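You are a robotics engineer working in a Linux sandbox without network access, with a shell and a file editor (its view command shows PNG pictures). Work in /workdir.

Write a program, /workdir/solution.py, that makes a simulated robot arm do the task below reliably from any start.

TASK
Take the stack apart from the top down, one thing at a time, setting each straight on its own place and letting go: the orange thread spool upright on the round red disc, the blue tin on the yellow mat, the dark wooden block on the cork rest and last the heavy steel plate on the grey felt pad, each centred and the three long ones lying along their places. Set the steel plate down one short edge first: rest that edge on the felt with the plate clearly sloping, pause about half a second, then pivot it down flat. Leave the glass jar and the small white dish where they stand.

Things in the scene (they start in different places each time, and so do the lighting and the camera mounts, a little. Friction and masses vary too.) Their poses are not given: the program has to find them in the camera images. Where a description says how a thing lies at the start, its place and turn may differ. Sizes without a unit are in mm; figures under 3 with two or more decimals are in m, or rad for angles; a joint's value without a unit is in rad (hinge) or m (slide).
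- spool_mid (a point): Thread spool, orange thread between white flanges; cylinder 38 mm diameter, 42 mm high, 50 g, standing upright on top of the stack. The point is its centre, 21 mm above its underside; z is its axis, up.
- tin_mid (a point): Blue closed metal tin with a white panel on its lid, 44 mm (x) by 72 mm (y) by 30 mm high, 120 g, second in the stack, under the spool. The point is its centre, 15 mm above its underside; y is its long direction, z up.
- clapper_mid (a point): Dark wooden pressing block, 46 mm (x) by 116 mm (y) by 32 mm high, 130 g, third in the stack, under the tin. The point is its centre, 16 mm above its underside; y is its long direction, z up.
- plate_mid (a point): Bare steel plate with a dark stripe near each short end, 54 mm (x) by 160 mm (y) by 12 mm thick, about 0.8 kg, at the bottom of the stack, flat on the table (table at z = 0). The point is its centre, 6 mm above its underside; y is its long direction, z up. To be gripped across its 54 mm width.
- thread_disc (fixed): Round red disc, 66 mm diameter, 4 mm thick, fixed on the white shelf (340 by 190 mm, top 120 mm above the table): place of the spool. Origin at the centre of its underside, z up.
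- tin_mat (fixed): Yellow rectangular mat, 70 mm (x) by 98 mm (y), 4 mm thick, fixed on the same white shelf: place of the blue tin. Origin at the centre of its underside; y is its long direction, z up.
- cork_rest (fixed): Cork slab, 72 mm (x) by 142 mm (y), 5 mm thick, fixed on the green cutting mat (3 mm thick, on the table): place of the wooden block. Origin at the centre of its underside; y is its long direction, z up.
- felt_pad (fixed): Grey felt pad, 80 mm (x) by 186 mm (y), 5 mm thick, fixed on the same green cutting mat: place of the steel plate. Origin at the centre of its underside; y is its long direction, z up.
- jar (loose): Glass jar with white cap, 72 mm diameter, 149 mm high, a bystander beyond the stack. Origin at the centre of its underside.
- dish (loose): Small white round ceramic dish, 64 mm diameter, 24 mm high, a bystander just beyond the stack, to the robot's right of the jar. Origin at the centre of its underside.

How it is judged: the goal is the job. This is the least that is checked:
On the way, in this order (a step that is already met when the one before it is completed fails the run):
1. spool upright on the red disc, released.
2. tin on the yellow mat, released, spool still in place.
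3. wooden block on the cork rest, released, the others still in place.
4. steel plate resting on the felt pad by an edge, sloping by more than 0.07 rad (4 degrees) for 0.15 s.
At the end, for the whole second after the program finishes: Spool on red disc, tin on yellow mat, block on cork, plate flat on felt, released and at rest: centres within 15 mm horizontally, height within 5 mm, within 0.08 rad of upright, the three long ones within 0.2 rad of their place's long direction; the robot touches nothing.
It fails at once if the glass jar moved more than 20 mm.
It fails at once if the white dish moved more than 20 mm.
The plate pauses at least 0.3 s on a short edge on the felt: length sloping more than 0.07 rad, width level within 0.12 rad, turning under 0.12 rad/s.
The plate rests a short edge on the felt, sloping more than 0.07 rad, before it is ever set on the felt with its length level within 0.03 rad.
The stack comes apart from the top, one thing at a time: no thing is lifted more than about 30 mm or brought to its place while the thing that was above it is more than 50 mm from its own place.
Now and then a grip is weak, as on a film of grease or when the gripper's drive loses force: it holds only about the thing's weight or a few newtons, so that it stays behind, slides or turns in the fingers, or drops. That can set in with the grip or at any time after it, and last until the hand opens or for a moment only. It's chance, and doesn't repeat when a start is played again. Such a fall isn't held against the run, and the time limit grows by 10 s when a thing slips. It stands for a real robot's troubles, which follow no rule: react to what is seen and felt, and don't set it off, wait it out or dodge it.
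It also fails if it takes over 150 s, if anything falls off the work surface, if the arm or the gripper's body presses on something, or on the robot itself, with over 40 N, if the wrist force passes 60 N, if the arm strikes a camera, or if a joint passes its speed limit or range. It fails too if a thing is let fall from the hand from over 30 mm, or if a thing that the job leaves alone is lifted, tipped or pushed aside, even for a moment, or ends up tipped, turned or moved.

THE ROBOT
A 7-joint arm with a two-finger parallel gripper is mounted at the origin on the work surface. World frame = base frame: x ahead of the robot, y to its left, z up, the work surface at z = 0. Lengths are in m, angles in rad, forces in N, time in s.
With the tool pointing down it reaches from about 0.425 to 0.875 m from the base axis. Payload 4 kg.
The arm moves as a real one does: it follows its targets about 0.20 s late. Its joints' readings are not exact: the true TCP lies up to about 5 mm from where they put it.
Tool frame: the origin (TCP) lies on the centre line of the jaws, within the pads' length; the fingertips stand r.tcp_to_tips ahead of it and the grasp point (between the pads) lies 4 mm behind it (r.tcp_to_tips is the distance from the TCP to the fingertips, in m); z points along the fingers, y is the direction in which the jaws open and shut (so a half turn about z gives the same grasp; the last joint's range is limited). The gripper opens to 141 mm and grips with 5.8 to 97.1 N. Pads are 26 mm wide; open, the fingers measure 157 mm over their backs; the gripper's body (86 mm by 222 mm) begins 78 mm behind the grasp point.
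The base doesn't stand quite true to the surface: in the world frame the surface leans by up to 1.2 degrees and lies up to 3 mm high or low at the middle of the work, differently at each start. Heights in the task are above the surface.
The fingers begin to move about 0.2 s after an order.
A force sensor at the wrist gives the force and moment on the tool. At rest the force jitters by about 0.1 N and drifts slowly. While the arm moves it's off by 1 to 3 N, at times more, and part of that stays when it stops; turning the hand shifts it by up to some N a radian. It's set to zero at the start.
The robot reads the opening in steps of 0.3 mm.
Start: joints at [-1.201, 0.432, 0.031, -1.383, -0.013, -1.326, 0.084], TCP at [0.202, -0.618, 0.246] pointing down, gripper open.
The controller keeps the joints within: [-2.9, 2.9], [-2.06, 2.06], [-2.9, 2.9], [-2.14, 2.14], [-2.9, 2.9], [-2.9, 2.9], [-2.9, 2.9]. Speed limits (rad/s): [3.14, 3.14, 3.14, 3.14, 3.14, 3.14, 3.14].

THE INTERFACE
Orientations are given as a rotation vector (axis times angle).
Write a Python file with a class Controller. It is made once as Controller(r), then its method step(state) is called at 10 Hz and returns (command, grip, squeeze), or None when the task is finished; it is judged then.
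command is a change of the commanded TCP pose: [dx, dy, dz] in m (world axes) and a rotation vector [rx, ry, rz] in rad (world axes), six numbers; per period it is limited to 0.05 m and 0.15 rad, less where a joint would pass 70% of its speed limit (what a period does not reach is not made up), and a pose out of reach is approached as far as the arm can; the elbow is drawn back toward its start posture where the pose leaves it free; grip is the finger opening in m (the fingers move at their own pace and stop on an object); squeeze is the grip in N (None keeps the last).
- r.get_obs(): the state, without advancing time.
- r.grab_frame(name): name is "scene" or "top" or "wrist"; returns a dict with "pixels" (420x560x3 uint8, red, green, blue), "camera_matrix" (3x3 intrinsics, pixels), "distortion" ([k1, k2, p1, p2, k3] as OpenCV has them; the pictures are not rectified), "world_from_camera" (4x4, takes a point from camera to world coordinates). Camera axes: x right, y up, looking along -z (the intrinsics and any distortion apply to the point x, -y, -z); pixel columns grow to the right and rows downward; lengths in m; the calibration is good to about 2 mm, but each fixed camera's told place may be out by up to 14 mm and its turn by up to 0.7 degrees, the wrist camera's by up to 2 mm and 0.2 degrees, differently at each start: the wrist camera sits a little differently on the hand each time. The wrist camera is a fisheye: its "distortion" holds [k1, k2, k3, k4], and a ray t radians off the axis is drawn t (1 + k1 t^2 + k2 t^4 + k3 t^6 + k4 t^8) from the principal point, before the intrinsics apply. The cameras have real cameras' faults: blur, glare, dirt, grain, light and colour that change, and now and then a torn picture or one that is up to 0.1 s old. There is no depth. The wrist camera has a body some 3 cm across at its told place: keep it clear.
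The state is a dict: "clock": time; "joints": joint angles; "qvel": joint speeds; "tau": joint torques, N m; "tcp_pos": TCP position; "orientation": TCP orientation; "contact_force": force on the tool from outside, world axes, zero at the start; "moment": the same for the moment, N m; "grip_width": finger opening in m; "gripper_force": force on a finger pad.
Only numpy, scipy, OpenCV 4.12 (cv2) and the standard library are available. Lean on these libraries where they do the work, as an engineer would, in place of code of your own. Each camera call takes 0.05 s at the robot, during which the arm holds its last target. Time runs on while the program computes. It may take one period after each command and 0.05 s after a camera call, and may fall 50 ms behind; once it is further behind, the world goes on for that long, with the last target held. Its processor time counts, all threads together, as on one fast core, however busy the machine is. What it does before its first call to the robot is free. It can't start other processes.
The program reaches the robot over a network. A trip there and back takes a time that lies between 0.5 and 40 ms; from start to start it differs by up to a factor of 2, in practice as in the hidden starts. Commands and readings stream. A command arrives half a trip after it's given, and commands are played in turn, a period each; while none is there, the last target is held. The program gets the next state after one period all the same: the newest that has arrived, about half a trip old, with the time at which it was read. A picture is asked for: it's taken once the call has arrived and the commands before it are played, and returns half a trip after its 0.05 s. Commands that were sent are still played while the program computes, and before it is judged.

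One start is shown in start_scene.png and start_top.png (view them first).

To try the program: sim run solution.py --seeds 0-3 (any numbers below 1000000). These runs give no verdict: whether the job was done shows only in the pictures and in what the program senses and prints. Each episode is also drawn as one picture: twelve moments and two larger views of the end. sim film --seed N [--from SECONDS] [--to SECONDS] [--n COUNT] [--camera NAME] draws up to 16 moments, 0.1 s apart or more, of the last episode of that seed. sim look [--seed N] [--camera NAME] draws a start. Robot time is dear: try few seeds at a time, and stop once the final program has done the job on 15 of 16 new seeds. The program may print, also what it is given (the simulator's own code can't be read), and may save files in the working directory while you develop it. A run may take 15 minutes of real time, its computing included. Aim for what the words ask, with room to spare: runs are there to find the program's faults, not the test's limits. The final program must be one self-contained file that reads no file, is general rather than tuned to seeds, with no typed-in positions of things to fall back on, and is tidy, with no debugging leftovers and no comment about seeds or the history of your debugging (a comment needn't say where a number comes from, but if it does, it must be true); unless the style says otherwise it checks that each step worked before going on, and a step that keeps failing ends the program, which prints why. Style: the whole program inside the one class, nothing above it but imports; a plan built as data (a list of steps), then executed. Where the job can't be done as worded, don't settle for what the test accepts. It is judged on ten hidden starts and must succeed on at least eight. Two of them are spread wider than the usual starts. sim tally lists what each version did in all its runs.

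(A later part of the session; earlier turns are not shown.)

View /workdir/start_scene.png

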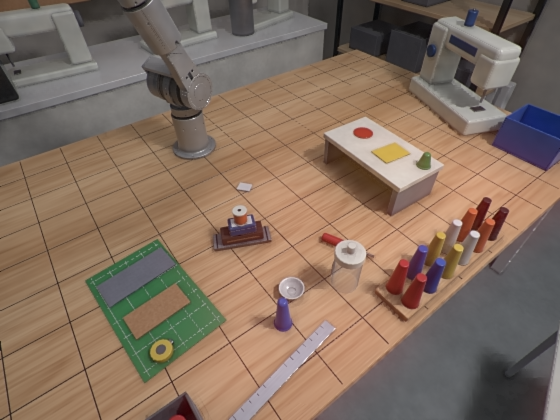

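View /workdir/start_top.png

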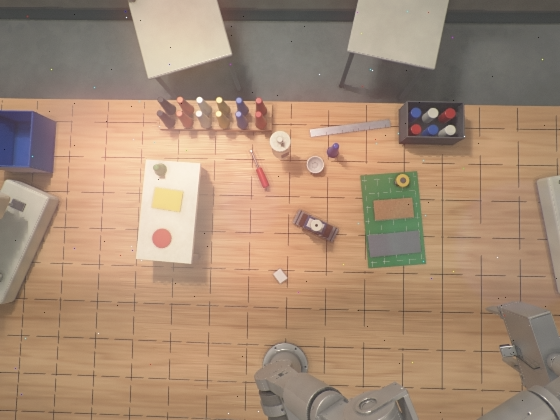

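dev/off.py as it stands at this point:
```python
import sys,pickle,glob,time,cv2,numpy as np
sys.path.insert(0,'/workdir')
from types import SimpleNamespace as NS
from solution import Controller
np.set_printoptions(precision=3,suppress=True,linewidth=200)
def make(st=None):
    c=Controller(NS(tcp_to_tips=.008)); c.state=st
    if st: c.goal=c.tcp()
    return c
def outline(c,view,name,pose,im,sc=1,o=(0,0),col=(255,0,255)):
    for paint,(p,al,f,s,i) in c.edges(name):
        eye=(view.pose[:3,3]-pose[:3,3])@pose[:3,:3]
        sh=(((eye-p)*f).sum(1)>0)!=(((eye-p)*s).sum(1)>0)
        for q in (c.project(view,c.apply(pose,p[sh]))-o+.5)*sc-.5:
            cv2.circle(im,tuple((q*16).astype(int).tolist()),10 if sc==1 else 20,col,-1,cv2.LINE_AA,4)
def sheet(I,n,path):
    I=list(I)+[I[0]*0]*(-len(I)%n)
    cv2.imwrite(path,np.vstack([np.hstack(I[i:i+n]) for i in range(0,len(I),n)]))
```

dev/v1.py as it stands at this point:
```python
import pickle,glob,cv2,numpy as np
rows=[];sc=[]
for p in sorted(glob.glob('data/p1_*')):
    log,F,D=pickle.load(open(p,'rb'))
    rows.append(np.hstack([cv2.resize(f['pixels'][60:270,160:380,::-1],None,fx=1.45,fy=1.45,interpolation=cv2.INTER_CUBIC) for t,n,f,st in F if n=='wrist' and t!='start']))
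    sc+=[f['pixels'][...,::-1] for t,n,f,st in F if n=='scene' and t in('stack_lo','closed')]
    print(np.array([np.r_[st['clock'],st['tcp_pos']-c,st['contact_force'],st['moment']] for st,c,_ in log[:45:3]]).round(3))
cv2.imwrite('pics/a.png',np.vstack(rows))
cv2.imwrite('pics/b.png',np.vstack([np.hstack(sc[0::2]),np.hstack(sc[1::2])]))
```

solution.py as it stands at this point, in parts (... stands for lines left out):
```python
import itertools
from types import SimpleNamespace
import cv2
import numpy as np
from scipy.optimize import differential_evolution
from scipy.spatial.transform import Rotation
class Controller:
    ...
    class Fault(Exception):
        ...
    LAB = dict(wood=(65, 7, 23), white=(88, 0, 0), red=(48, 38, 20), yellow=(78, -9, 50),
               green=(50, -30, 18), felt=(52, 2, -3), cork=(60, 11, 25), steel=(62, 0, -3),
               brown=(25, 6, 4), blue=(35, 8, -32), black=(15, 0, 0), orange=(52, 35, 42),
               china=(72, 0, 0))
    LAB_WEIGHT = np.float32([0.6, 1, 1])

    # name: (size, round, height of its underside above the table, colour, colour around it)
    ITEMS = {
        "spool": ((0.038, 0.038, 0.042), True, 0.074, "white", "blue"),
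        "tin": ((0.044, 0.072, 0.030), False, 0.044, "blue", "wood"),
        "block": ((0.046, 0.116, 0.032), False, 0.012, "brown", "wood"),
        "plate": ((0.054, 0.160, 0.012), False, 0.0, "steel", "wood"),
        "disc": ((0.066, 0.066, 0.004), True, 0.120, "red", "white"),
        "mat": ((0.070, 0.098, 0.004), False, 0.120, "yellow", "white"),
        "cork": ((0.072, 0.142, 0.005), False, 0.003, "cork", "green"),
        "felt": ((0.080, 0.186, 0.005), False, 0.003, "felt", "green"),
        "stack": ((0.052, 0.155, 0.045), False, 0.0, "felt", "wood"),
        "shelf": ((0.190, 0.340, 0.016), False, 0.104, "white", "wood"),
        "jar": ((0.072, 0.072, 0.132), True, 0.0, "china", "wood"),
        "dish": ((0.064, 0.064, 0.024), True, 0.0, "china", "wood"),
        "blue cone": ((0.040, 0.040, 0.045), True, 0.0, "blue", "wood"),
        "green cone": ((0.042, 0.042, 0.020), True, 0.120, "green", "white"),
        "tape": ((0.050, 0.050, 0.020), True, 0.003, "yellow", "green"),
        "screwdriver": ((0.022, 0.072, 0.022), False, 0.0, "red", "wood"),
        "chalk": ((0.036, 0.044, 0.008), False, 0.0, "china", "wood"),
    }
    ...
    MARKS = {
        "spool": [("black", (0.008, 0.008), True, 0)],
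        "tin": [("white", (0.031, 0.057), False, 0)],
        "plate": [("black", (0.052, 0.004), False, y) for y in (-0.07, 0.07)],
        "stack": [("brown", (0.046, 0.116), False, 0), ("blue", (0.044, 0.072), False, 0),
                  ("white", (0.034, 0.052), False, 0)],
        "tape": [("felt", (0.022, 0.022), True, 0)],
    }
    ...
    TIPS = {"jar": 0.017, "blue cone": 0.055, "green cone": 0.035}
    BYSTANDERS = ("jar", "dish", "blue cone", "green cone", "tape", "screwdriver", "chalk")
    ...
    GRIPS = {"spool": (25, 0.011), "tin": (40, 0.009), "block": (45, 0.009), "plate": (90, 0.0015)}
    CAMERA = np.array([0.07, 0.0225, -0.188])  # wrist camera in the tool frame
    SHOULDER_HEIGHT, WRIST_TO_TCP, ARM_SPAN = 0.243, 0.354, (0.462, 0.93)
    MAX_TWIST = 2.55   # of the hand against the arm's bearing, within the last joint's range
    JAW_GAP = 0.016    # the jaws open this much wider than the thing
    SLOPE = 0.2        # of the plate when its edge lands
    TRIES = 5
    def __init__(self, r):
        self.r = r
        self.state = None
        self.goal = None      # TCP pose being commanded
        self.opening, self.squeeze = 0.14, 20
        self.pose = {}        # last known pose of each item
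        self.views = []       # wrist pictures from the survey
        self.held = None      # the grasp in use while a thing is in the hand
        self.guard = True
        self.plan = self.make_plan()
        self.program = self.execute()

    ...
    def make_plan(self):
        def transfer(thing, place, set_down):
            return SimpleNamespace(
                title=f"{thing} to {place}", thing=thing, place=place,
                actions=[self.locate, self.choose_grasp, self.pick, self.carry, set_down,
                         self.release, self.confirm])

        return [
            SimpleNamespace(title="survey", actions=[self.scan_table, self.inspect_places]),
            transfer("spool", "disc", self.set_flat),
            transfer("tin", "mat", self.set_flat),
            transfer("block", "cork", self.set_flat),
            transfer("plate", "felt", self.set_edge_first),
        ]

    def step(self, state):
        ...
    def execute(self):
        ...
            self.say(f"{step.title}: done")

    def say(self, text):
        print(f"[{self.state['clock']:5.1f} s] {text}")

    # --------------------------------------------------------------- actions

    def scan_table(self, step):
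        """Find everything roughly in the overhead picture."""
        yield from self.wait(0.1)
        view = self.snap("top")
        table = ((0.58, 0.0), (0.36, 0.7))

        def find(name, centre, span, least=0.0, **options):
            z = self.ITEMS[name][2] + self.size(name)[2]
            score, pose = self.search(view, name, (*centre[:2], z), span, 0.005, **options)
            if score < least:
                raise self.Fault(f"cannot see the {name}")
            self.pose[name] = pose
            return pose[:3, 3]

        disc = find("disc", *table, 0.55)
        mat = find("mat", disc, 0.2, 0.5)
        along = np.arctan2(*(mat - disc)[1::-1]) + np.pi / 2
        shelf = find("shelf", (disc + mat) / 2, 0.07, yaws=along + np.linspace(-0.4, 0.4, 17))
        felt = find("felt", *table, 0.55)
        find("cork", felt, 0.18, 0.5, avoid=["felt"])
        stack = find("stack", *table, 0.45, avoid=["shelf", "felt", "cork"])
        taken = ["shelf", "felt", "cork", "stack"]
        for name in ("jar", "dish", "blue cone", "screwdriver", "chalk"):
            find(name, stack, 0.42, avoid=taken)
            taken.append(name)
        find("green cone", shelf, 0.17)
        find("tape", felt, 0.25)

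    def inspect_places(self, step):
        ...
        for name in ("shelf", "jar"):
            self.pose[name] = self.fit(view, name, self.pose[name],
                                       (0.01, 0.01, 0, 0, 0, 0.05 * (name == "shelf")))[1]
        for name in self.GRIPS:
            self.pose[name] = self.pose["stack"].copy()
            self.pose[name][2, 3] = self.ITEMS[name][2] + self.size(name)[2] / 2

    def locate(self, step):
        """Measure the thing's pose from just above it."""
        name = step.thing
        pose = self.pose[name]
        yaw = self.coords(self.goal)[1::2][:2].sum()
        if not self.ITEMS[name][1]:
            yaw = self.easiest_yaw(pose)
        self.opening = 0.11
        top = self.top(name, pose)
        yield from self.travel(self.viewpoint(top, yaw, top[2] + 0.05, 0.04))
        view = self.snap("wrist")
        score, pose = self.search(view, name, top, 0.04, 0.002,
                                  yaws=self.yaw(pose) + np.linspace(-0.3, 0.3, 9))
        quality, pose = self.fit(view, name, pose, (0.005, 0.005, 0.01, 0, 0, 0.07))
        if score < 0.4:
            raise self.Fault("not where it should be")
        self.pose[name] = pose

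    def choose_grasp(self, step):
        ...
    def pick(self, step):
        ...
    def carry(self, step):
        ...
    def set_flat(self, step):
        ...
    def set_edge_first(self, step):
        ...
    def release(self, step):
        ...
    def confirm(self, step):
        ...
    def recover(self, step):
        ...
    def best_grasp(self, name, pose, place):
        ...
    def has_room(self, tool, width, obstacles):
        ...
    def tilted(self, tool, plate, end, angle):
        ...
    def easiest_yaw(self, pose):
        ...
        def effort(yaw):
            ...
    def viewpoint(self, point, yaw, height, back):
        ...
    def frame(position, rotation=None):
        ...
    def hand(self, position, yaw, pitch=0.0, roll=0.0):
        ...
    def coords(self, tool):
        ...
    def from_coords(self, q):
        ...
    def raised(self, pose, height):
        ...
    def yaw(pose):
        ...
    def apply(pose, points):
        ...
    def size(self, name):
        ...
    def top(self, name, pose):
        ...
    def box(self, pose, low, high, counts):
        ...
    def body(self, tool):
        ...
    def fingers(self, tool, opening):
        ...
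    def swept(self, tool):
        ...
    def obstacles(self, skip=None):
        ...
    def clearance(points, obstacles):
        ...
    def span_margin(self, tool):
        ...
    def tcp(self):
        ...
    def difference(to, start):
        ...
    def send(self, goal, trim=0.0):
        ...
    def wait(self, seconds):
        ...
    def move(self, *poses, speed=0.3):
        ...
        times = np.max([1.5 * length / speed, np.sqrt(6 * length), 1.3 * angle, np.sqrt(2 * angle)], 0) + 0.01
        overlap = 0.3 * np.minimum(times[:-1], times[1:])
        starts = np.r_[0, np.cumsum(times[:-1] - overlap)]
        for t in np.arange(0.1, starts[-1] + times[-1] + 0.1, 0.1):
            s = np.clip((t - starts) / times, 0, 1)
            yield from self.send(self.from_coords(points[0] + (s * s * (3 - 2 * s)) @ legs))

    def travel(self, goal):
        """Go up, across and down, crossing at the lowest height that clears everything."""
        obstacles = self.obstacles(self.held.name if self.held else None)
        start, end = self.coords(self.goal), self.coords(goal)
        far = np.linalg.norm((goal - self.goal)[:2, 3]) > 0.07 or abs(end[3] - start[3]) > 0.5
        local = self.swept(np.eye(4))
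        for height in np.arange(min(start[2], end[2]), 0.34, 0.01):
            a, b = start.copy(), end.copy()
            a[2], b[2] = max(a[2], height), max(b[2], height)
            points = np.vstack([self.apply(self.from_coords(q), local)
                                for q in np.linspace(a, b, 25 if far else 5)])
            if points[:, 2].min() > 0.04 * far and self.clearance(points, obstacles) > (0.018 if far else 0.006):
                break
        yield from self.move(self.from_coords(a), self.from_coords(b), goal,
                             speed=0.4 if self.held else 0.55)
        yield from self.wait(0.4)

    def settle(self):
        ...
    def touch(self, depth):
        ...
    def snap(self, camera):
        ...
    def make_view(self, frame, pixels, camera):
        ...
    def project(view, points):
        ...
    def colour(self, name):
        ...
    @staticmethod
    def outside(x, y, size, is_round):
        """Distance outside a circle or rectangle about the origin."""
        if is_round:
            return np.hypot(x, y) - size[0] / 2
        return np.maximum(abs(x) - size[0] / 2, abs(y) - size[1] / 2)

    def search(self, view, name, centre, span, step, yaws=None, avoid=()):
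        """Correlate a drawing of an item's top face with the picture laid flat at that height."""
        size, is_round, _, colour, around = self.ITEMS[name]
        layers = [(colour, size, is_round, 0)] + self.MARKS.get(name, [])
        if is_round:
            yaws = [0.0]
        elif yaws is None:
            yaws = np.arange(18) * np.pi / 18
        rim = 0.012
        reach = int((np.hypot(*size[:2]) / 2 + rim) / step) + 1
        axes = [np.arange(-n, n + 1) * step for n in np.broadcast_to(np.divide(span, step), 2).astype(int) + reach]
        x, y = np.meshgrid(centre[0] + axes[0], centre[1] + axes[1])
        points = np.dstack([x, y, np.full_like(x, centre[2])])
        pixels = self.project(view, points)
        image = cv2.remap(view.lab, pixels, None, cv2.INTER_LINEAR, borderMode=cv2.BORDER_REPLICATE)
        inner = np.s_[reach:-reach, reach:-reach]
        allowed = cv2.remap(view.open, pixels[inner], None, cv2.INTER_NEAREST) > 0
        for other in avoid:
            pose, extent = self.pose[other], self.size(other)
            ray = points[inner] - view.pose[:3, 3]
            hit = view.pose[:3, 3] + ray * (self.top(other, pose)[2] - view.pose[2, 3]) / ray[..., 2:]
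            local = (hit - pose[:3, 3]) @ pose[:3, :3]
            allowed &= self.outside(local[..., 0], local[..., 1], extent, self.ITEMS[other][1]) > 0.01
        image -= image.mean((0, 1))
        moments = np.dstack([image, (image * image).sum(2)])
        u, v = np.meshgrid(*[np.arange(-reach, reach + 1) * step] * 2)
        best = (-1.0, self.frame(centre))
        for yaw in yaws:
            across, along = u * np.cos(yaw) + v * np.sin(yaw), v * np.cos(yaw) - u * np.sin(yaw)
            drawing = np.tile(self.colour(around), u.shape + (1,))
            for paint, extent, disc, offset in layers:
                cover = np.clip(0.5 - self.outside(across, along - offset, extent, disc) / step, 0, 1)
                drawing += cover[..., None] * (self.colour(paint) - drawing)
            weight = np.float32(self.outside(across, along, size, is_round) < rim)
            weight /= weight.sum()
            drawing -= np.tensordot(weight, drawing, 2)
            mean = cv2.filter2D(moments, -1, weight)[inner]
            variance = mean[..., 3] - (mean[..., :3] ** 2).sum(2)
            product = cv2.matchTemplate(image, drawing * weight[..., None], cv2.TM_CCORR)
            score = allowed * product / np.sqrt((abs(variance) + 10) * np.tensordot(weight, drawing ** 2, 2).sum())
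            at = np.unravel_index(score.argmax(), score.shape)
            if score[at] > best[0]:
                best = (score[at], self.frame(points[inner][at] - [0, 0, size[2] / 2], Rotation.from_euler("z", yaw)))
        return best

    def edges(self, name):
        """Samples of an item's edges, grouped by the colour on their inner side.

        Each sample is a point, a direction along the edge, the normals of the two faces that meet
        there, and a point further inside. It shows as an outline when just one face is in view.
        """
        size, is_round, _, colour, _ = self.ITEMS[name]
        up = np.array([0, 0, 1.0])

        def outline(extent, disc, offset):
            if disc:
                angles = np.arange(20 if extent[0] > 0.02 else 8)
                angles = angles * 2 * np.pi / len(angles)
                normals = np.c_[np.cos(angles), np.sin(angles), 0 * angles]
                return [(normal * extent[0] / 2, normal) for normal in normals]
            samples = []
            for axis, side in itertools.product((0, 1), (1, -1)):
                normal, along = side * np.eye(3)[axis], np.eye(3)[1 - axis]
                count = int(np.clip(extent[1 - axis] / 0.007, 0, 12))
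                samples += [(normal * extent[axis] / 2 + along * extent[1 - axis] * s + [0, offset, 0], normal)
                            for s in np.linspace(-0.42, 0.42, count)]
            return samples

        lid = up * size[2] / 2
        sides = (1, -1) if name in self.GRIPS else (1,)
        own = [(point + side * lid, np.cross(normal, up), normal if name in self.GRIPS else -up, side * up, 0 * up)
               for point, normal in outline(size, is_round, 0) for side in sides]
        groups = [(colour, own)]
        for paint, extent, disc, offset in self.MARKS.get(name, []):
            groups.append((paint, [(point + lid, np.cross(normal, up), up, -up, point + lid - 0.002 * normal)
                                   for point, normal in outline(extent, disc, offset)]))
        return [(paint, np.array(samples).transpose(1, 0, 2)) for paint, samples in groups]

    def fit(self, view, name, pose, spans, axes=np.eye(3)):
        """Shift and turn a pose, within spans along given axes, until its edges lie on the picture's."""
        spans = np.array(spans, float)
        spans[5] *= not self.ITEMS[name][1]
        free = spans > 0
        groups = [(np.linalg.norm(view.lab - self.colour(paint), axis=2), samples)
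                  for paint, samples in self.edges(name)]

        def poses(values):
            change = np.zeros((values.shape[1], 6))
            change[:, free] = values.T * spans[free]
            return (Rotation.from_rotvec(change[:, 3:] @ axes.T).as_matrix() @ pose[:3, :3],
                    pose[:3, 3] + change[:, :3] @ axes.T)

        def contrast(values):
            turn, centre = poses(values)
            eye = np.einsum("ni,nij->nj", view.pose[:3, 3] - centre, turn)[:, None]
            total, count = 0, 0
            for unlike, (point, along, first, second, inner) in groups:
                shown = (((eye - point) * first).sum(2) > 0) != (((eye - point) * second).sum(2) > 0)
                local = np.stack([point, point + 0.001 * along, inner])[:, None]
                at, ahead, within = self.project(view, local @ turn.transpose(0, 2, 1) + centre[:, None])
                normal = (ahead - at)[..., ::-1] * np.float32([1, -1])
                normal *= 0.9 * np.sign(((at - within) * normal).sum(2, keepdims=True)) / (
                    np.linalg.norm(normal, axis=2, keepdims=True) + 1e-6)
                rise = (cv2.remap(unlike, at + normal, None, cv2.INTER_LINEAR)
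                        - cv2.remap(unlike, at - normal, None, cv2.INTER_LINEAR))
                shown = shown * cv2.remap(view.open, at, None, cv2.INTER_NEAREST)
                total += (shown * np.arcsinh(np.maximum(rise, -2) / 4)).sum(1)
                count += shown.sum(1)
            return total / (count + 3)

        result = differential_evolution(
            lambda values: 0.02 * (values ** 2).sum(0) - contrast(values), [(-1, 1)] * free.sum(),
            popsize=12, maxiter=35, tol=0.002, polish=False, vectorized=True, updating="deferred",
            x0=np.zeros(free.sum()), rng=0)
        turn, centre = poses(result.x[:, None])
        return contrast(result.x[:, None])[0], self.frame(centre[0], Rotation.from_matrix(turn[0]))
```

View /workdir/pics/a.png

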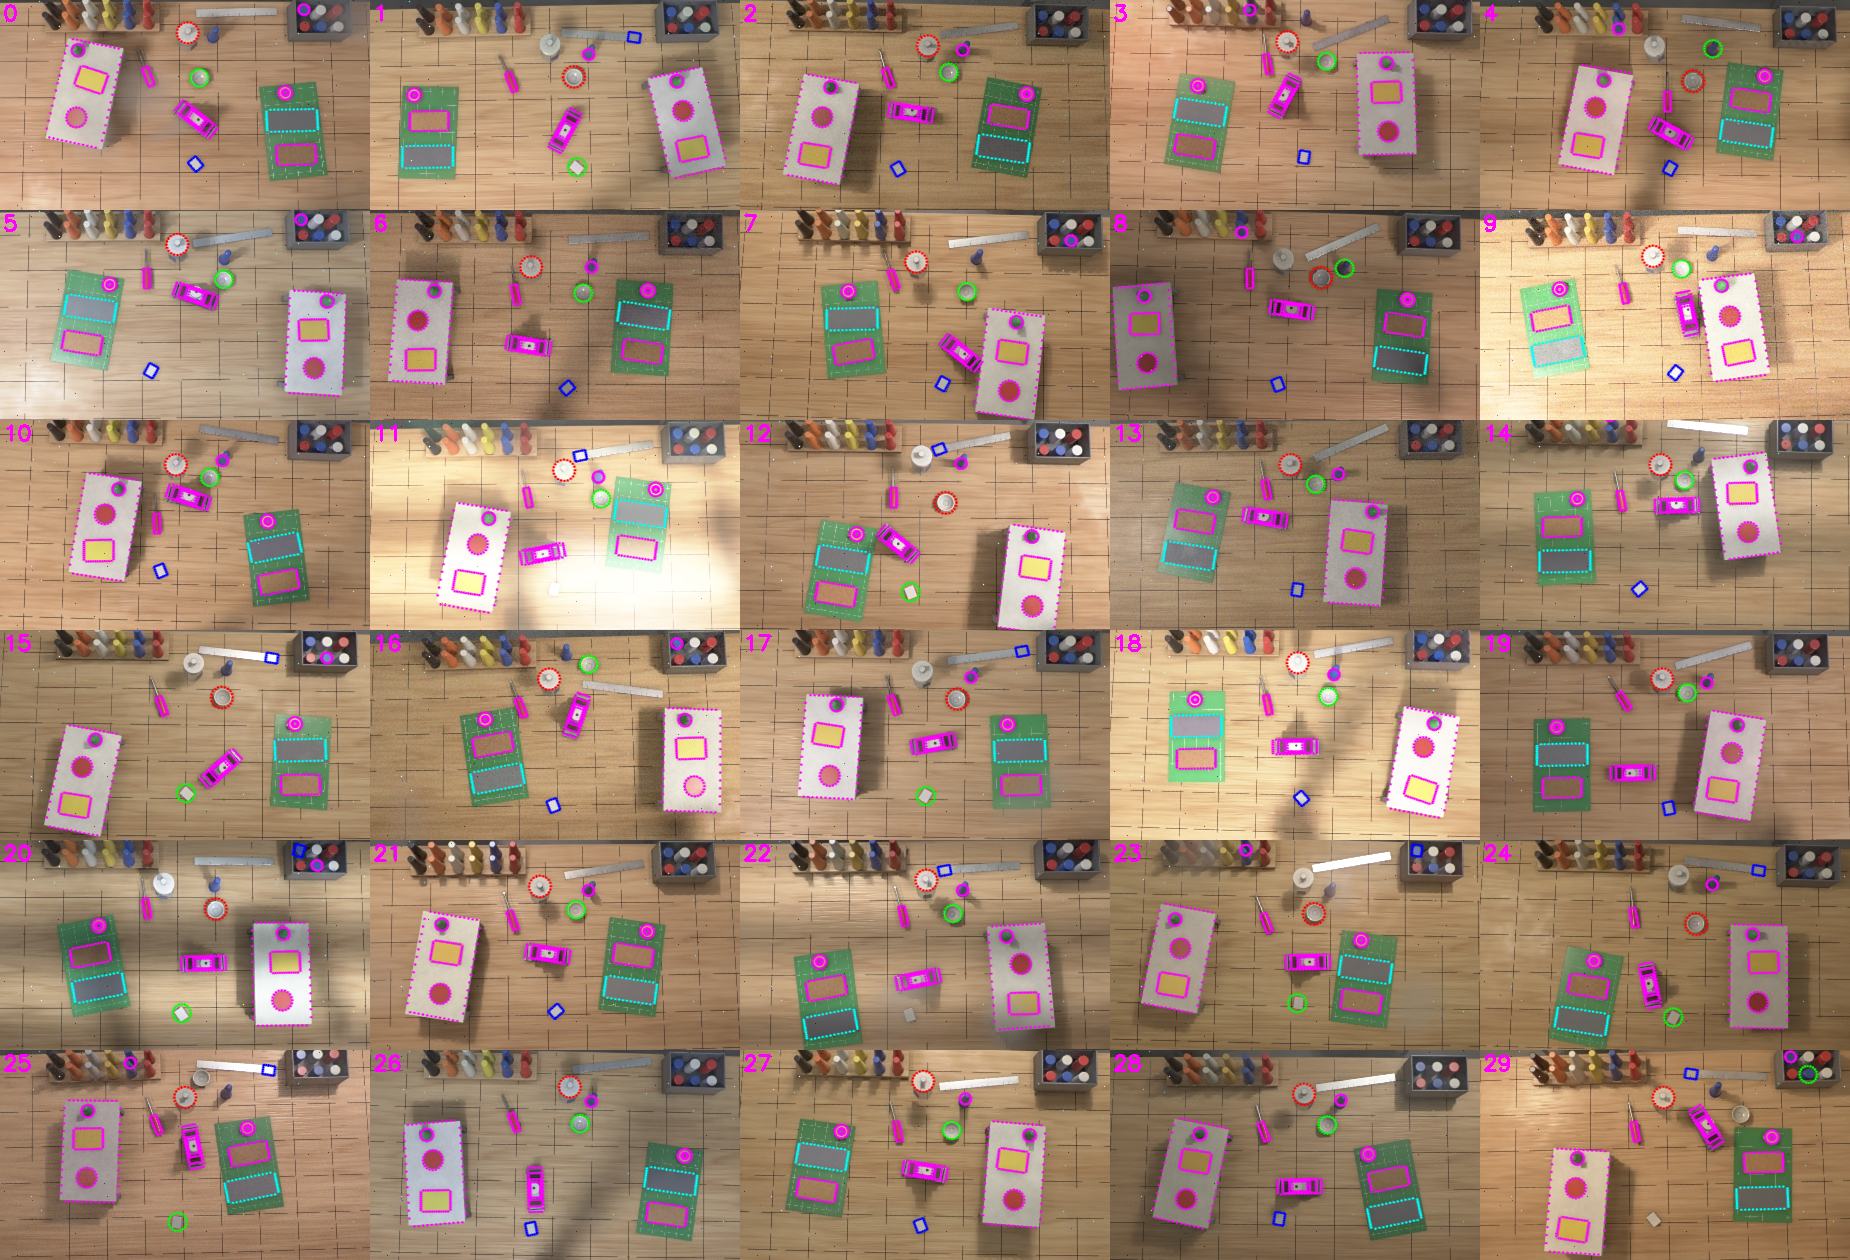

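```bash
cd /workdir; python3 - <<'E'
import re
s=open('solution.py').read()
a=s.index("    def search(self"); b=s.index("    def edges(self")
s=s[:a]+'''    def search(self, views, name, centre, span, step, yaws=None, avoid=(), pull=0.0):
        """Correlate a drawing of an item's top face with pictures laid flat at that height.

        Returns the best score and its pose. `pull` is the score given up per metre from the centre.
        """
        size, is_round, _, colour, around = self.ITEMS[name]
        layers = [(colour, size, is_round, 0)] + self.MARKS.get(name, [])
        if is_round:
            yaws = [0.0]
        elif yaws is None:
            yaws = np.arange(18) * np.pi / 18
        rim = 0.012
        reach = int((np.hypot(*size[:2]) / 2 + rim) / step) + 1
        counts = np.broadcast_to(np.divide(span, step), 2).astype(int) + reach
        x, y = np.meshgrid(*[c + np.arange(-n, n + 1) * step for c, n in zip(centre, counts)])
        points = np.dstack([x, y, np.full_like(x, centre[2])])
        inner = np.s_[reach:-reach, reach:-reach]
        spots = points[inner]
        penalty = pull * np.linalg.norm(spots - centre, axis=2)
        for other in avoid:
            local = (spots - self.pose[other][:3, 3]) @ self.pose[other][:3, :3]
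            penalty += self.outside(local[..., 0], local[..., 1], *self.ITEMS[other][:2]) < 0.01
        flats = []
        for view in views:
            pixels = self.project(view, points)
            image = cv2.remap(view.lab, pixels, None, cv2.INTER_LINEAR, borderMode=cv2.BORDER_REPLICATE)
            image -= image.mean((0, 1))
            flats.append((image, np.dstack([image, (image * image).sum(2)]),
                          cv2.remap(view.open, pixels[inner], None, cv2.INTER_NEAREST)))
        witnesses = np.maximum(sum(seen for _, _, seen in flats), 1)
        u, v = np.meshgrid(*[np.arange(-reach, reach + 1) * step] * 2)
        best = (-np.inf,)
        for yaw in yaws:
            across, along = u * np.cos(yaw) + v * np.sin(yaw), v * np.cos(yaw) - u * np.sin(yaw)
            drawing = np.tile(self.colour(around), u.shape + (1,))
            for paint, extent, disc, offset in layers:
                cover = np.clip(0.5 - self.outside(across, along - offset, extent, disc) / step, 0, 1)
                drawing += cover[..., None] * (self.colour(paint) - drawing)
            gap = self.outside(across, along, size, is_round)
            weight = np.float32((gap < rim) & (gap > -0.03))
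            weight /= weight.sum()
            drawing -= np.tensordot(weight, drawing, 2)
            energy = np.tensordot(weight, drawing ** 2, 2).sum()
            score = 0
            for image, moments, seen in flats:
                mean = cv2.filter2D(moments, -1, weight)[inner]
                variance = mean[..., 3] - (mean[..., :3] ** 2).sum(2)
                product = cv2.matchTemplate(image, drawing * weight[..., None], cv2.TM_CCORR)
                score += seen * product / np.sqrt((abs(variance) + 10) * energy) / witnesses
            at = np.unravel_index((score - penalty).argmax(), score.shape)
            if score[at] - penalty[at] > best[0]:
                best = (score[at] - penalty[at], score[at], spots[at], yaw)
        _, score, spot, yaw = best
        return score, self.frame(spot - [0, 0, size[2] / 2], Rotation.from_euler("z", yaw))

'''+s[b:]
a=s.index("    def scan_table"); b=s.index("    def locate(")
s=s[:a]+'''    def find(self, views, name, centre, span, least=0.0, **options):
        """Search for an item at the height at which it stands, and note its pose."""
        z = self.ITEMS[name][2] + self.size(name)[2]
        score, pose = self.search(views, name, (*centre[:2], z), span, 0.005, **options)
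        if score < least:
            raise self.Fault(f"cannot see the {name}")
        self.pose[name] = pose
        return pose[:3, 3]

    def scan_table(self, step):
        """Find the places and the stack roughly in the overhead picture."""
        yield from self.wait(0.1)
        self.overhead = self.snap("top")
        views = [self.overhead]
        disc = self.find(views, "disc", *self.WORKSPACE, 0.55)
        mat = self.find(views, "mat", disc, 0.2, 0.5)
        along = np.arctan2(*(mat - disc)[1::-1]) + np.pi / 2
        shelf = self.find(views, "shelf", (disc + mat) / 2, 0.07, yaws=along + np.linspace(-0.4, 0.4, 17))
        felt = self.find(views, "felt", *self.WORKSPACE, 0.5)
        self.find(views, "cork", felt, 0.18, 0.5, avoid=["felt"])
        self.find(views, "stack", *self.WORKSPACE, 0.4, avoid=["shelf", "felt", "cork"])
        self.find(views, "green cone", shelf, 0.17)
        self.find(views, "tape", felt, 0.25)

    def inspect_places(self, step):
        """Measure the places and the stack with the wrist camera, and align the overhead one."""
        rough = dict(self.pose)
        groups = sorted([("disc", "mat"), ("cork", "felt")], key=lambda g: rough[g[0]][1, 3])
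        for group in groups + [("stack",)]:
            centre = np.mean([rough[name][:3, 3] for name in group], axis=0)
            yaw = np.arctan2(centre[1], centre[0]) / 2
            yield from self.travel(self.viewpoint(centre, yaw, self.CRUISE, 0.06), self.CRUISE)
            step.view = self.snap("wrist")
            for name in group:
                score, pose = self.search([step.view], name, self.top(name, rough[name]), 0.04, 0.002,
                                          yaws=self.yaw(rough[name]) + np.linspace(-0.3, 0.3, 9))
                if score < 0.4:
                    raise self.Fault(f"cannot see the {name} from close by")
                if name != "stack":
                    pose = self.fit(step.view, name, pose, (0.006, 0.006, 0.014, 0, 0, 0.07))[1]
                self.pose[name] = pose
        before, after = (np.array([poses[name][:3, 3] * [1, 1, 0] for name in sum(groups, ())])
                         for poses in (rough, self.pose))
        flat = cv2.estimateAffinePartial2D(before[:, :2].copy(), after[:, :2].copy())[0]
        scale = np.hypot(*flat[:, 0])
        correction = self.frame((*flat[:, 2], 0), Rotation.from_euler("z", self.yaw(flat)))
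        self.overhead.pose[:3, 3] *= scale
        self.overhead.pose = correction @ self.overhead.pose
        for name in ("shelf", "green cone", "tape"):
            self.pose[name][:2, 3] *= scale
            self.pose[name] = correction @ self.pose[name]

    def map_surroundings(self, step):
        """Find what stands around the stack; two viewpoints tell tall things from low ones."""
        yield from ()
        stack = self.pose["stack"]
        self.pose["shelf"] = self.fit(step.view, "shelf", self.pose["shelf"], (0.008, 0.008, 0, 0, 0, 0.05))[1]
        taken = ["shelf", "felt", "cork", "stack"]
        for name in ("jar", "dish", "blue cone", "screwdriver", "chalk"):
            span, pull = (0.45, 0) if name in ("jar", "dish") else (0.3, 0.6)
            self.find([self.overhead, step.view], name, stack[:3, 3], span, avoid=taken, pull=pull)
            taken.append(name)
        for name in self.GRIPS:
            self.pose[name] = stack.copy()
            self.pose[name][2, 3] = self.ITEMS[name][2] + self.size(name)[2] / 2

'''+s[b:]
s=s.replace("self.inspect_places]","self.inspect_places, self.map_surroundings]")
s=s.replace("self.search(view, name, top","self.search([view], name, top")
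s=s.replace("    TRIES = 5\n","    TRIES = 5\n    CRUISE = 0.23      # TCP height that clears everything on the table\n    WORKSPACE = (0.58, 0.0), (0.36, 0.7)  # centre and half extent of what is searched\n")
s=s.replace("def travel(self, goal):","def travel(self, goal, lowest=0.0):").replace("np.arange(min(start[2], end[2]), 0.34","np.arange(max(min(start[2], end[2]), lowest), 0.34")
open('solution.py','w').write(s)
E
cat > dev/tail.py <<'E'


_Base = Controller
import pickle, time, traceback
class Controller(_Base):
    def __init__(s, r):
        s.L=[]; s.V=[]; s.FT=[]; s.tag=''
        super().__init__(r)
        for st in s.plan:
            st.actions=[s.wrap(a) for a in st.actions]
    def wrap(s,a):
        def g(step):
            s.tag=step.title+':'+a.__name__
            yield from a(step)
        g.__name__=a.__name__
        return g
    def make_view(s,frame,pixels,camera):
        v=super().make_view(frame,pixels,camera); v.id=len(s.V)
        s.V.append((s.tag,camera,{k:x.copy() for k,x in frame.items() if k!='pixels'},pixels,s.state)); return v
    def fit(s,view,name,pose,*a,**k):
        r=super().fit(view,name,pose,*a,**k); s.FT.append((view.id,name,pose.copy(),r[0],r[1].copy(),a,k)); return r
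    def step(s,st):
        try: out=super().step(st)
        except Exception: traceback.print_exc(file=__import__('sys').stdout); out=None
        s.L.append((s.tag,st,s.goal,s.opening,None if out is None else out[0]))
        if out is None:
            k='%d_%d'%tuple(np.round(s.V[0][2]['world_from_camera'][:2,3]*1e5))
            pickle.dump((s.L,s.V,s.FT,s.pose),open('/workdir/data/run_%s.pkl'%k,'wb')); print('key',k)
        return out
E
cat > dev/go.sh <<'E'
#!/bin/bash
# usage: go.sh seeds [extra tail]
cd /workdir; cat solution.py dev/tail.py $2 > dev/dbg.py; sim run dev/dbg.py --seeds $1 | tee dev/out.txt
python3 - <<'P'
import re,os
seed=None
for l in open('/workdir/dev/out.txt'):
    m=re.match(r'seed (\d+):',l)
    if m: seed=m[1]
    m=re.match(r'\s*key (\S+)',l)
    if m: os.replace('/workdir/data/run_%s.pkl'%m[1],'/workdir/data/s%s.pkl'%seed)
P
E
chmod +x dev/go.sh; dev/go.sh 1
```

```text
seed 1: ran (12.86 s, 1.73 s of it while the program computed)
  peaks (forces smoothed over 0.04 s; joint_speed as a share of its limit): {'wrist_N': 1.94, 'joint_speed': 0.24}
  printed:
    [  9.0 s] survey: done
    [ 10.8 s] spool to disc, try 1: not where it should be
    Traceback (most recent call last):
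      File "/workdir/dev/dbg.py", line 112, in execute
        yield from action(step)
      File "/workdir/dev/dbg.py", line 717, in g
        yield from a(step)
      File "/workdir/dev/dbg.py", line 208, in locate
        raise self.Fault("not where it should be")
    program.Controller.Fault: not where it should be
    
    During handling of the above exception, another exception occurred:
    
    Traceback (most recent call last):
      File "/workdir/dev/dbg.py", line 280, in recover
        raise StopIteration
    StopIteration
    
    The above exception was the direct cause of the following exception:
    
    Traceback (most recent call last):
      File "/workdir/dev/dbg.py", line 726, in step
        try: out=super().step(st)
                 ~~~~~~~~~~~~^^^^
      File "/workdir/dev/dbg.py", line 104, in step
        command = next(self.program, None)
      File "/workdir/dev/dbg.py", line 116, in execute
        yield from self.recover(step)
    RuntimeError: generator raised StopIteration
    key 46137_809
seed 1 drawn, picture: /workdir/pics/film_6_1.png
1 run
```

```bash
cd /workdir; cat > dev/show.py <<'E'
from off import *
# show.py seed... : every fit drawn on its picture
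I=[]
for seed in sys.argv[1:]:
    L,V,FT,P=pickle.load(open('data/s%s.pkl'%seed,'rb'))
    done=set()
    items=[(f[0],f[1],f[3],f[4]) for f in FT]+[(i,None,0,None) for i in range(1,len(V)) if i not in [f[0] for f in FT]]
    for vid,name,q,pose in sorted(items,key=lambda a:a[0]):
        tag,cam,fr,px,st=V[vid]; c=make(st); v=c.make_view(fr,px,cam)
        ctr=c.project(v,pose[:3,3]).astype(int) if name else np.array([262,205])
        h=60; sc=2; o=np.clip(ctr-h,0,[560-2*h,420-2*h])
        im=cv2.resize(px[o[1]:o[1]+2*h,o[0]:o[0]+2*h,::-1],None,fx=sc,fy=sc,interpolation=cv2.INTER_CUBIC)
        if name:
            outline(c,v,name,pose,im,sc,o,(0,255,0) if name in('disc','spool') else (255,0,255))
            print(seed,vid,'%.1f'%st['clock'],tag,name,'q%.2f'%q,(pose[:3,3]*1000).round(1),'yaw %.3f tilt %.3f'%(c.yaw(pose),np.arccos(min(pose[2,2],1))))
        cv2.putText(im,'%s %d %s %.2f'%(seed,vid,tag.split(':')[-1][:8],q),(2,12),0,.45,(0,0,0),3);cv2.putText(im,'%s %d %s %.2f'%(seed,vid,tag.split(':')[-1][:8],q),(2,12),0,.45,(255,255,255),1)
        I.append(im)
sheet(I,8,'pics/a.png')
E
python3 dev/show.py 1; cat > dev/t.py <<'E'
from off import *
L,V,FT,P=pickle.load(open('data/s1.pkl','rb'))
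tag,cam,fr,px,st=V[-1]; c=make(st); v=c.make_view(fr,px,cam); print(c.search([v],'spool',c.top('spool',P['spool']),.04,.002)); print({k:p[:3,3] for k,p in P.items()})
E
python3 dev/t.py
```

View /workdir/pics/a.png

```text
1 1 3.1 survey:inspect_places disc q2.17 [ 547.2 -437.6  110.8] yaw 0.000 tilt 0.000
1 1 3.1 survey:inspect_places mat q2.49 [ 414.9 -463.   119.7] yaw 0.178 tilt 0.000
1 2 6.4 survey:inspect_places cork q2.26 [535.2 447.    7.2] yaw -0.047 tilt 0.000
1 2 6.4 survey:inspect_places felt q2.18 [407.1 452.2   9.2] yaw -0.009 tilt 0.000
1 3 9.0 survey:inspect_places shelf q1.32 [ 508.2 -449.4  112. ] yaw -1.374 tilt 0.000
1 4 10.8 spool to disc:locate spool q0.12 [459.9 -88.6  97.4] yaw 0.000 tilt 0.000
(np.float32(0.29650503), array([[ 1.   ,  0.   ,  0.   ,  0.462],
       [ 0.   ,  1.   ,  0.   , -0.086],
       [ 0.   ,  0.   ,  1.   ,  0.095],
       [ 0.   ,  0.   ,  0.   ,  1.   ]]))
{'disc': array([ 0.547, -0.438,  0.111]), 'mat': array([ 0.415, -0.463,  0.12 ]), 'shelf': array([ 0.508, -0.449,  0.112]), 'felt': array([0.407, 0.452, 0.009]), 'cork': array([0.535, 0.447, 0.007]), 'stack': array([ 0.488, -0.046,  0.022]), 'green cone': array([ 0.641, -0.416,  0.13 ]), 'tape': array([0.631, 0.497, 0.013]), 'jar': array([ 0.758, -0.006,  0.066]), 'dish': array([ 0.678, -0.086,  0.012]), 'blue cone': array([ 0.763, -0.141,  0.022]), 'screwdriver': array([0.668, 0.139, 0.011]), 'chalk': array([ 0.358, -0.086,  0.004]), 'spool': array([ 0.488, -0.046,  0.095]), 'tin': array([ 0.488, -0.046,  0.059]), 'block': array([ 0.488, -0.046,  0.028]), 'plate': array([ 0.488, -0.046,  0.006])}
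```

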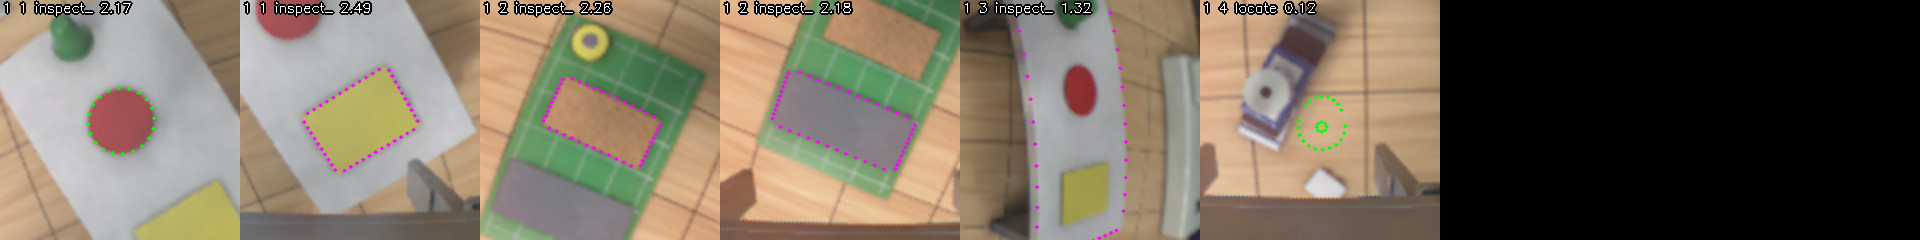

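```bash
cd /workdir; python3 - <<'E'
s=open('solution.py').read()
def rep(a,b,n=1):
    global s
    assert s.count(a)>=1,a
    s=s.replace(a,b)
rep('0.074, "white", "blue")','0.074, "white", "felt")')
rep("        rim = 0.012\n",'        rim = 0.002 if name == "spool" else 0.012\n')
rep("def fit(self, view, name","def fit(self, views, name")
rep('''        groups = [(np.linalg.norm(view.lab - self.colour(paint), axis=2), samples)
                  for paint, samples in self.edges(name)]
''','''        groups = [(view, np.linalg.norm(view.lab - self.colour(paint), axis=2), samples)
                  for paint, samples in self.edges(name) for view in views]
''')
rep('''            eye = np.einsum("ni,nij->nj", view.pose[:3, 3] - centre, turn)[:, None]
            total, count = 0, 0
            for unlike, (point, along, first, second, inner) in groups:
''','''            total, count = 0, 0
            for view, unlike, (point, along, first, second, inner) in groups:
                eye = np.einsum("ni,nij->nj", view.pose[:3, 3] - centre, turn)[:, None]
''')
a=s.index("        for group in groups + [("); b=s.index("        before, after =")
s=s[:a]+'''        for group in groups + [("stack",)]:
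            centre = np.mean([rough[name][:3, 3] for name in group], axis=0)
            yaw = np.arctan2(centre[1], centre[0]) / 2
            sideways = np.array([-np.sin(yaw), np.cos(yaw), 0])
            sideways *= np.sign(centre[1] - self.goal[1, 3])
            step.views = []
            for offset in (-0.06, 0.06):
                yield from self.travel(self.viewpoint(centre + offset * sideways, yaw, self.CRUISE, 0.06), self.CRUISE)
                step.views.append(self.snap("wrist"))
            for name in group:
                score, self.pose[name] = self.search(
                    step.views, name, self.top(name, rough[name]), 0.04, 0.002,
                    yaws=self.yaw(rough[name]) + np.linspace(-0.3, 0.3, 9))
                if score < 0.4:
                    raise self.Fault(f"cannot see the {name} from close by")
                if name != "stack":
                    self.pose[name] = self.fit(step.views, name, self.pose[name], (0.006, 0.006, 0.016, 0, 0, 0.07))[1]
'''+s[b:]
rep('self.fit(step.view, "shelf"','self.fit(step.views, "shelf"')
rep('[self.overhead, step.view]','[self.overhead, step.views[-1]]')
rep('''            self.pose[name][2, 3] = self.ITEMS[name][2] + self.size(name)[2] / 2
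''','''            self.pose[name][2, 3] = self.ITEMS[name][2] + self.size(name)[2] / 2
        spool = self.search(step.views, "spool", self.top("spool", self.pose["spool"]), 0.035, 0.002)[1]
        spool = self.fit(step.views, "spool", spool, (0.005, 0.005, 0.012, 0, 0, 0))[1]
        rise = spool[2, 3] - self.pose["spool"][2, 3]
        for name in self.GRIPS:
            self.pose[name][2, 3] += rise
        self.pose["spool"] = spool
''')
rep("self.fit(view, name, pose, (0.005, 0.005, 0.01, 0, 0, 0.07))","self.fit([view], name, pose, (0.005, 0.005, 0, 0, 0, 0.07))")
rep("        self.views = []       # wrist pictures from the survey\n","")
open('solution.py','w').write(s)
s=open('dev/tail.py').read()
rep("s.FT.append((view.id,name,pose.copy(),r[0],r[1].copy(),a,k)); return r","s.FT+=[(v.id,name,pose.copy(),r[0],r[1].copy(),a,k) for v in view]; return r")
open('dev/tail.py','w').write(s)
E
dev/go.sh 1; python3 dev/show.py 1
cat > dev/log.py <<'E'
from off import *
L,V,FT,P=pickle.load(open('data/s%s.pkl'%sys.argv[1],'rb')); a,b=float(sys.argv[2]),float(sys.argv[3]); c=make()
for tag,st,g,op,cmd in L:
    if a<=st['clock']<=b:
        c.state=st; e=c.difference(c.tcp(),g)
        print('%.1f %-9s z%.1f goal%.1f e%s r%s F%s M%s w%.1f/%.0f gf%.0f'%(st['clock'],tag.split(':')[-1][:9],st['tcp_pos'][2]*1e3,g[2,3]*1e3,(e[:2]*1e3).round(1),(e[3:]*1e3).round(),st['contact_force'].round(1),st['moment'].round(2),st['grip_width']*1e3,op*1e3,st['gripper_force']))
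E
```

View /workdir/pics/a.png

```text
seed 1: ran (84.63 s, 2.62 s of it while the program computed)
  peaks (forces smoothed over 0.04 s; joint_speed as a share of its limit): {'wrist_N': 31.49, 'joint_speed': 0.24}
  printed:
    [ 13.4 s] survey: done
    [ 29.0 s] offset [ 0.0019 -0.0007  0.0278] 0.000
    [ 29.0 s] spool to disc: done
    [ 43.2 s] offset [ 0.0002 -0.0015  0.0212] 0.001
    [ 43.2 s] tin to mat: done
    [ 59.1 s] offset [-0.0003 -0.0149  0.0167] 3.103
    [ 59.1 s] block to cork: done
    [ 82.5 s] plate to felt, try 1: not where it should be
    Traceback (most recent call last):
      File "/workdir/dev/dbg.py", line 111, in execute
        yield from action(step)
      File "/workdir/dev/dbg.py", line 726, in g
        yield from a(step)
      File "/workdir/dev/dbg.py", line 283, in confirm
        yield from self.locate(step)
      File "/workdir/dev/dbg.py", line 217, in locate
        raise self.Fault("not where it should be")
    program.Controller.Fault: not where it should be
    
    During handling of the above exception, another exception occurred:
    
    Traceback (most recent call last):
      File "/workdir/dev/dbg.py", line 289, in recover
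        raise StopIteration
    StopIteration
    
    The above exception was the direct cause of the following exception:
    
    Traceback (most recent call last):
      File "/workdir/dev/dbg.py", line 735, in step
        try: out=super().step(st)
                 ~~~~~~~~~~~~^^^^
      File "/workdir/dev/dbg.py", line 103, in step
        command = next(self.program, None)
      File "/workdir/dev/dbg.py", line 115, in execute
        yield from self.recover(step)
    RuntimeError: generator raised StopIteration
    key 46137_809
seed 1 drawn, picture: /workdir/pics/film_7_1.png
1 run
1 1 3.1 survey:inspect_places disc q2.29 [ 546.3 -437.7  115.2] yaw 0.000 tilt 0.000
1 1 3.1 survey:inspect_places mat q2.56 [ 414.9 -462.9  119.3] yaw 0.174 tilt 0.000
1 2 4.6 survey:inspect_places disc q2.29 [ 546.3 -437.7  115.2] yaw 0.000 tilt 0.000
1 2 4.6 survey:inspect_places mat q2.56 [ 414.9 -462.9  119.3] yaw 0.174 tilt 0.000
1 3 7.6 survey:inspect_places cork q2.19 [535.1 447.1   5.1] yaw -0.048 tilt 0.000
1 3 7.6 survey:inspect_places felt q2.17 [406.9 452.5   6.8] yaw -0.008 tilt 0.000
1 4 9.1 survey:inspect_places cork q2.19 [535.1 447.1   5.1] yaw -0.048 tilt 0.000
1 4 9.1 survey:inspect_places felt q2.17 [406.9 452.5   6.8] yaw -0.008 tilt 0.000
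1 5 11.9 survey:inspect_places shelf q1.37 [ 508.4 -449.9  112. ] yaw -1.375 tilt 0.000
1 5 11.9 survey:inspect_places spool q1.52 [488.5 -44.4  95.1] yaw 0.000 tilt 0.000
1 6 13.4 survey:inspect_places shelf q1.37 [ 508.4 -449.9  112. ] yaw -1.375 tilt 0.000
1 6 13.4 survey:inspect_places spool q1.52 [488.5 -44.4  95.1] yaw 0.000 tilt 0.000
1 7 15.5 spool to disc:locate spool q1.17 [488.9 -45.   95.1] yaw 0.000 tilt 0.000
1 11 29.0 spool to disc:confirm spool q2.19 [ 548.1 -438.5  142.9] yaw 0.000 tilt 0.000
1 12 31.3 tin to mat:locate tin q2.10 [488.4 -45.   59.1] yaw 1.010 tilt 0.000
1 16 43.2 tin to mat:confirm tin q2.41 [ 415.3 -464.3  140.5] yaw 0.174 tilt 0.000
1 17 45.6 block to cork:locate block q1.01 [504.5 -56.5  28.1] yaw 1.072 tilt 0.000
1 21 59.1 block to cork:confirm block q1.35 [534.1 432.2  21.8] yaw 3.054 tilt 0.000
1 22 62.4 plate to felt:locate plate q1.26 [490.2 -46.6   6.1] yaw 1.073 tilt 0.000
1 28 82.5 plate to felt:confirm plate q0.73 [397.  466.6  12.3] yaw 3.139 tilt 0.000
```

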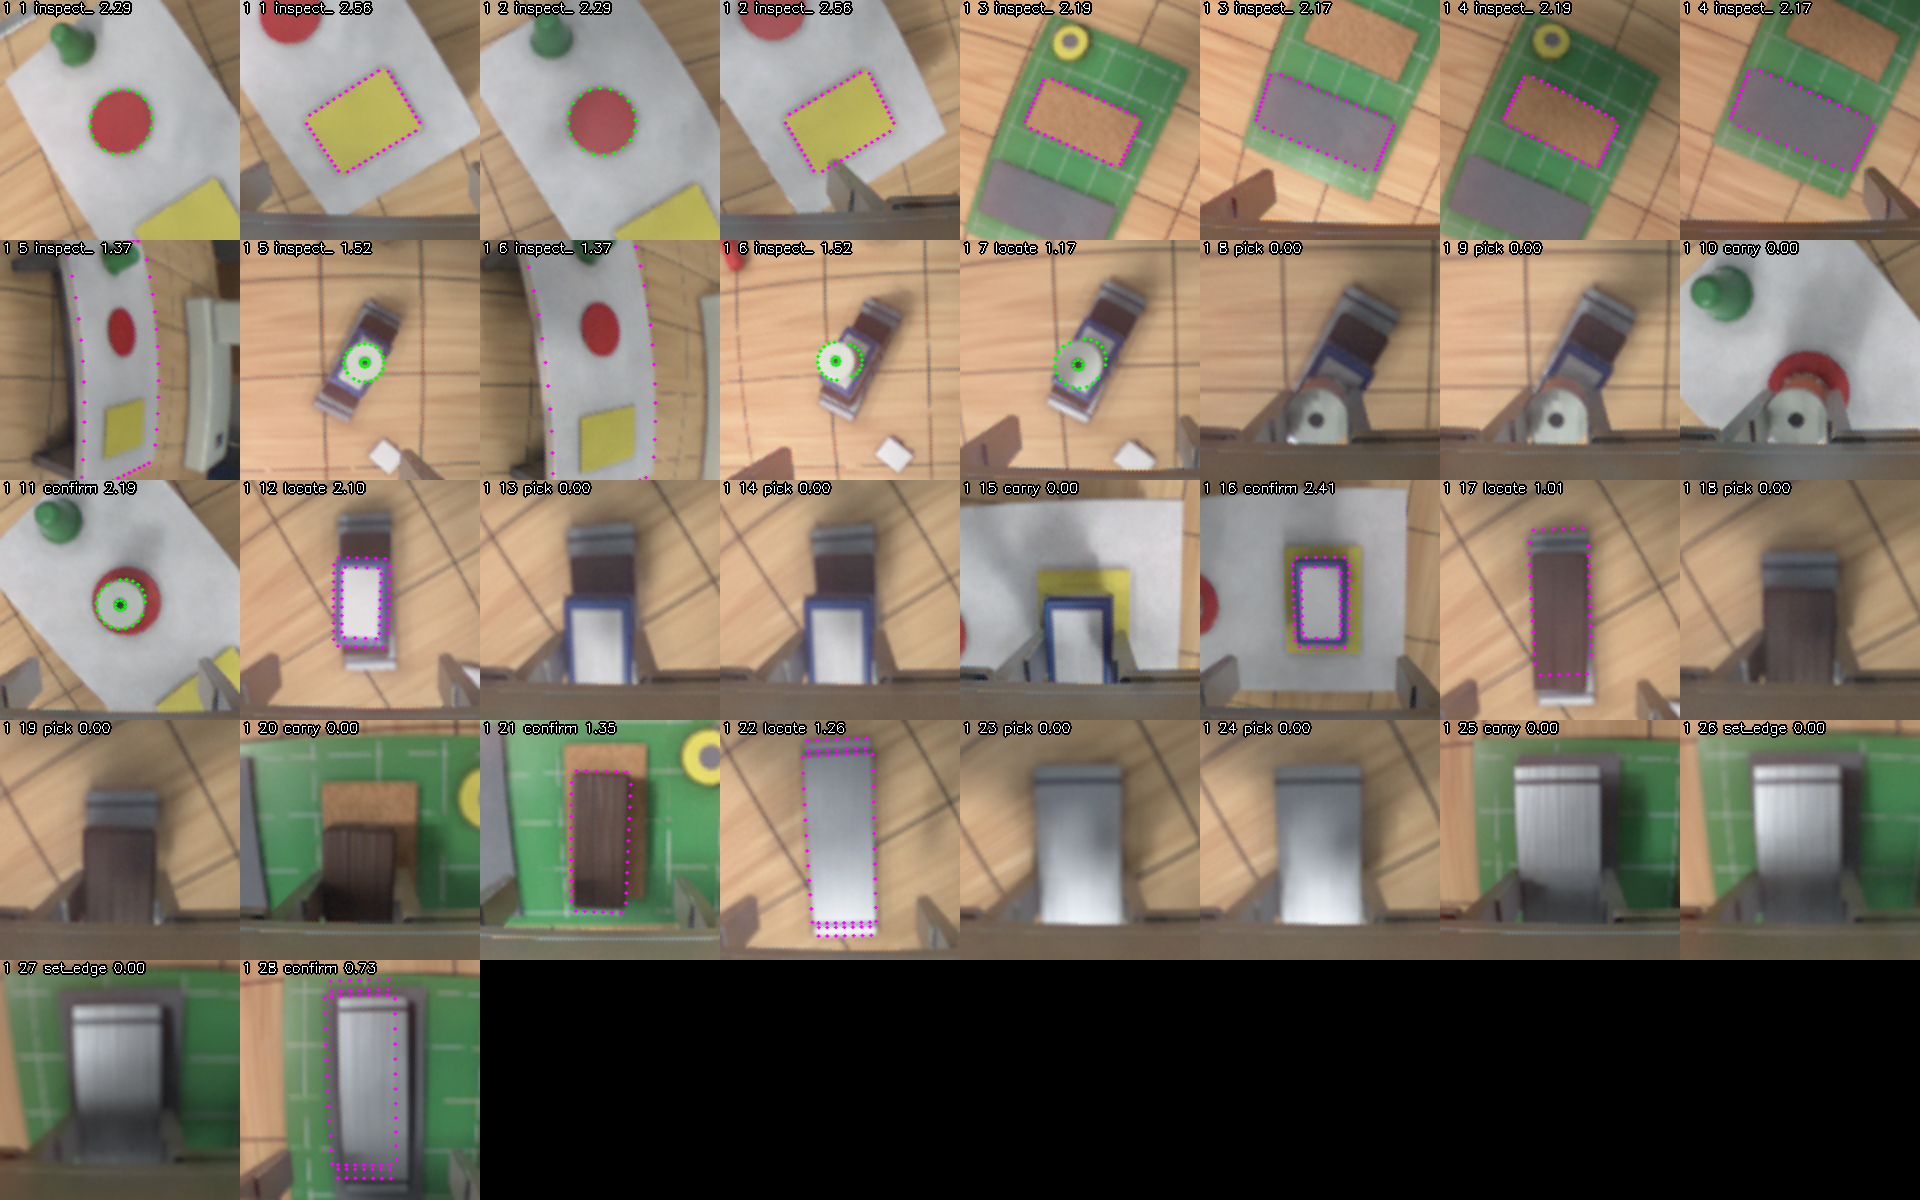

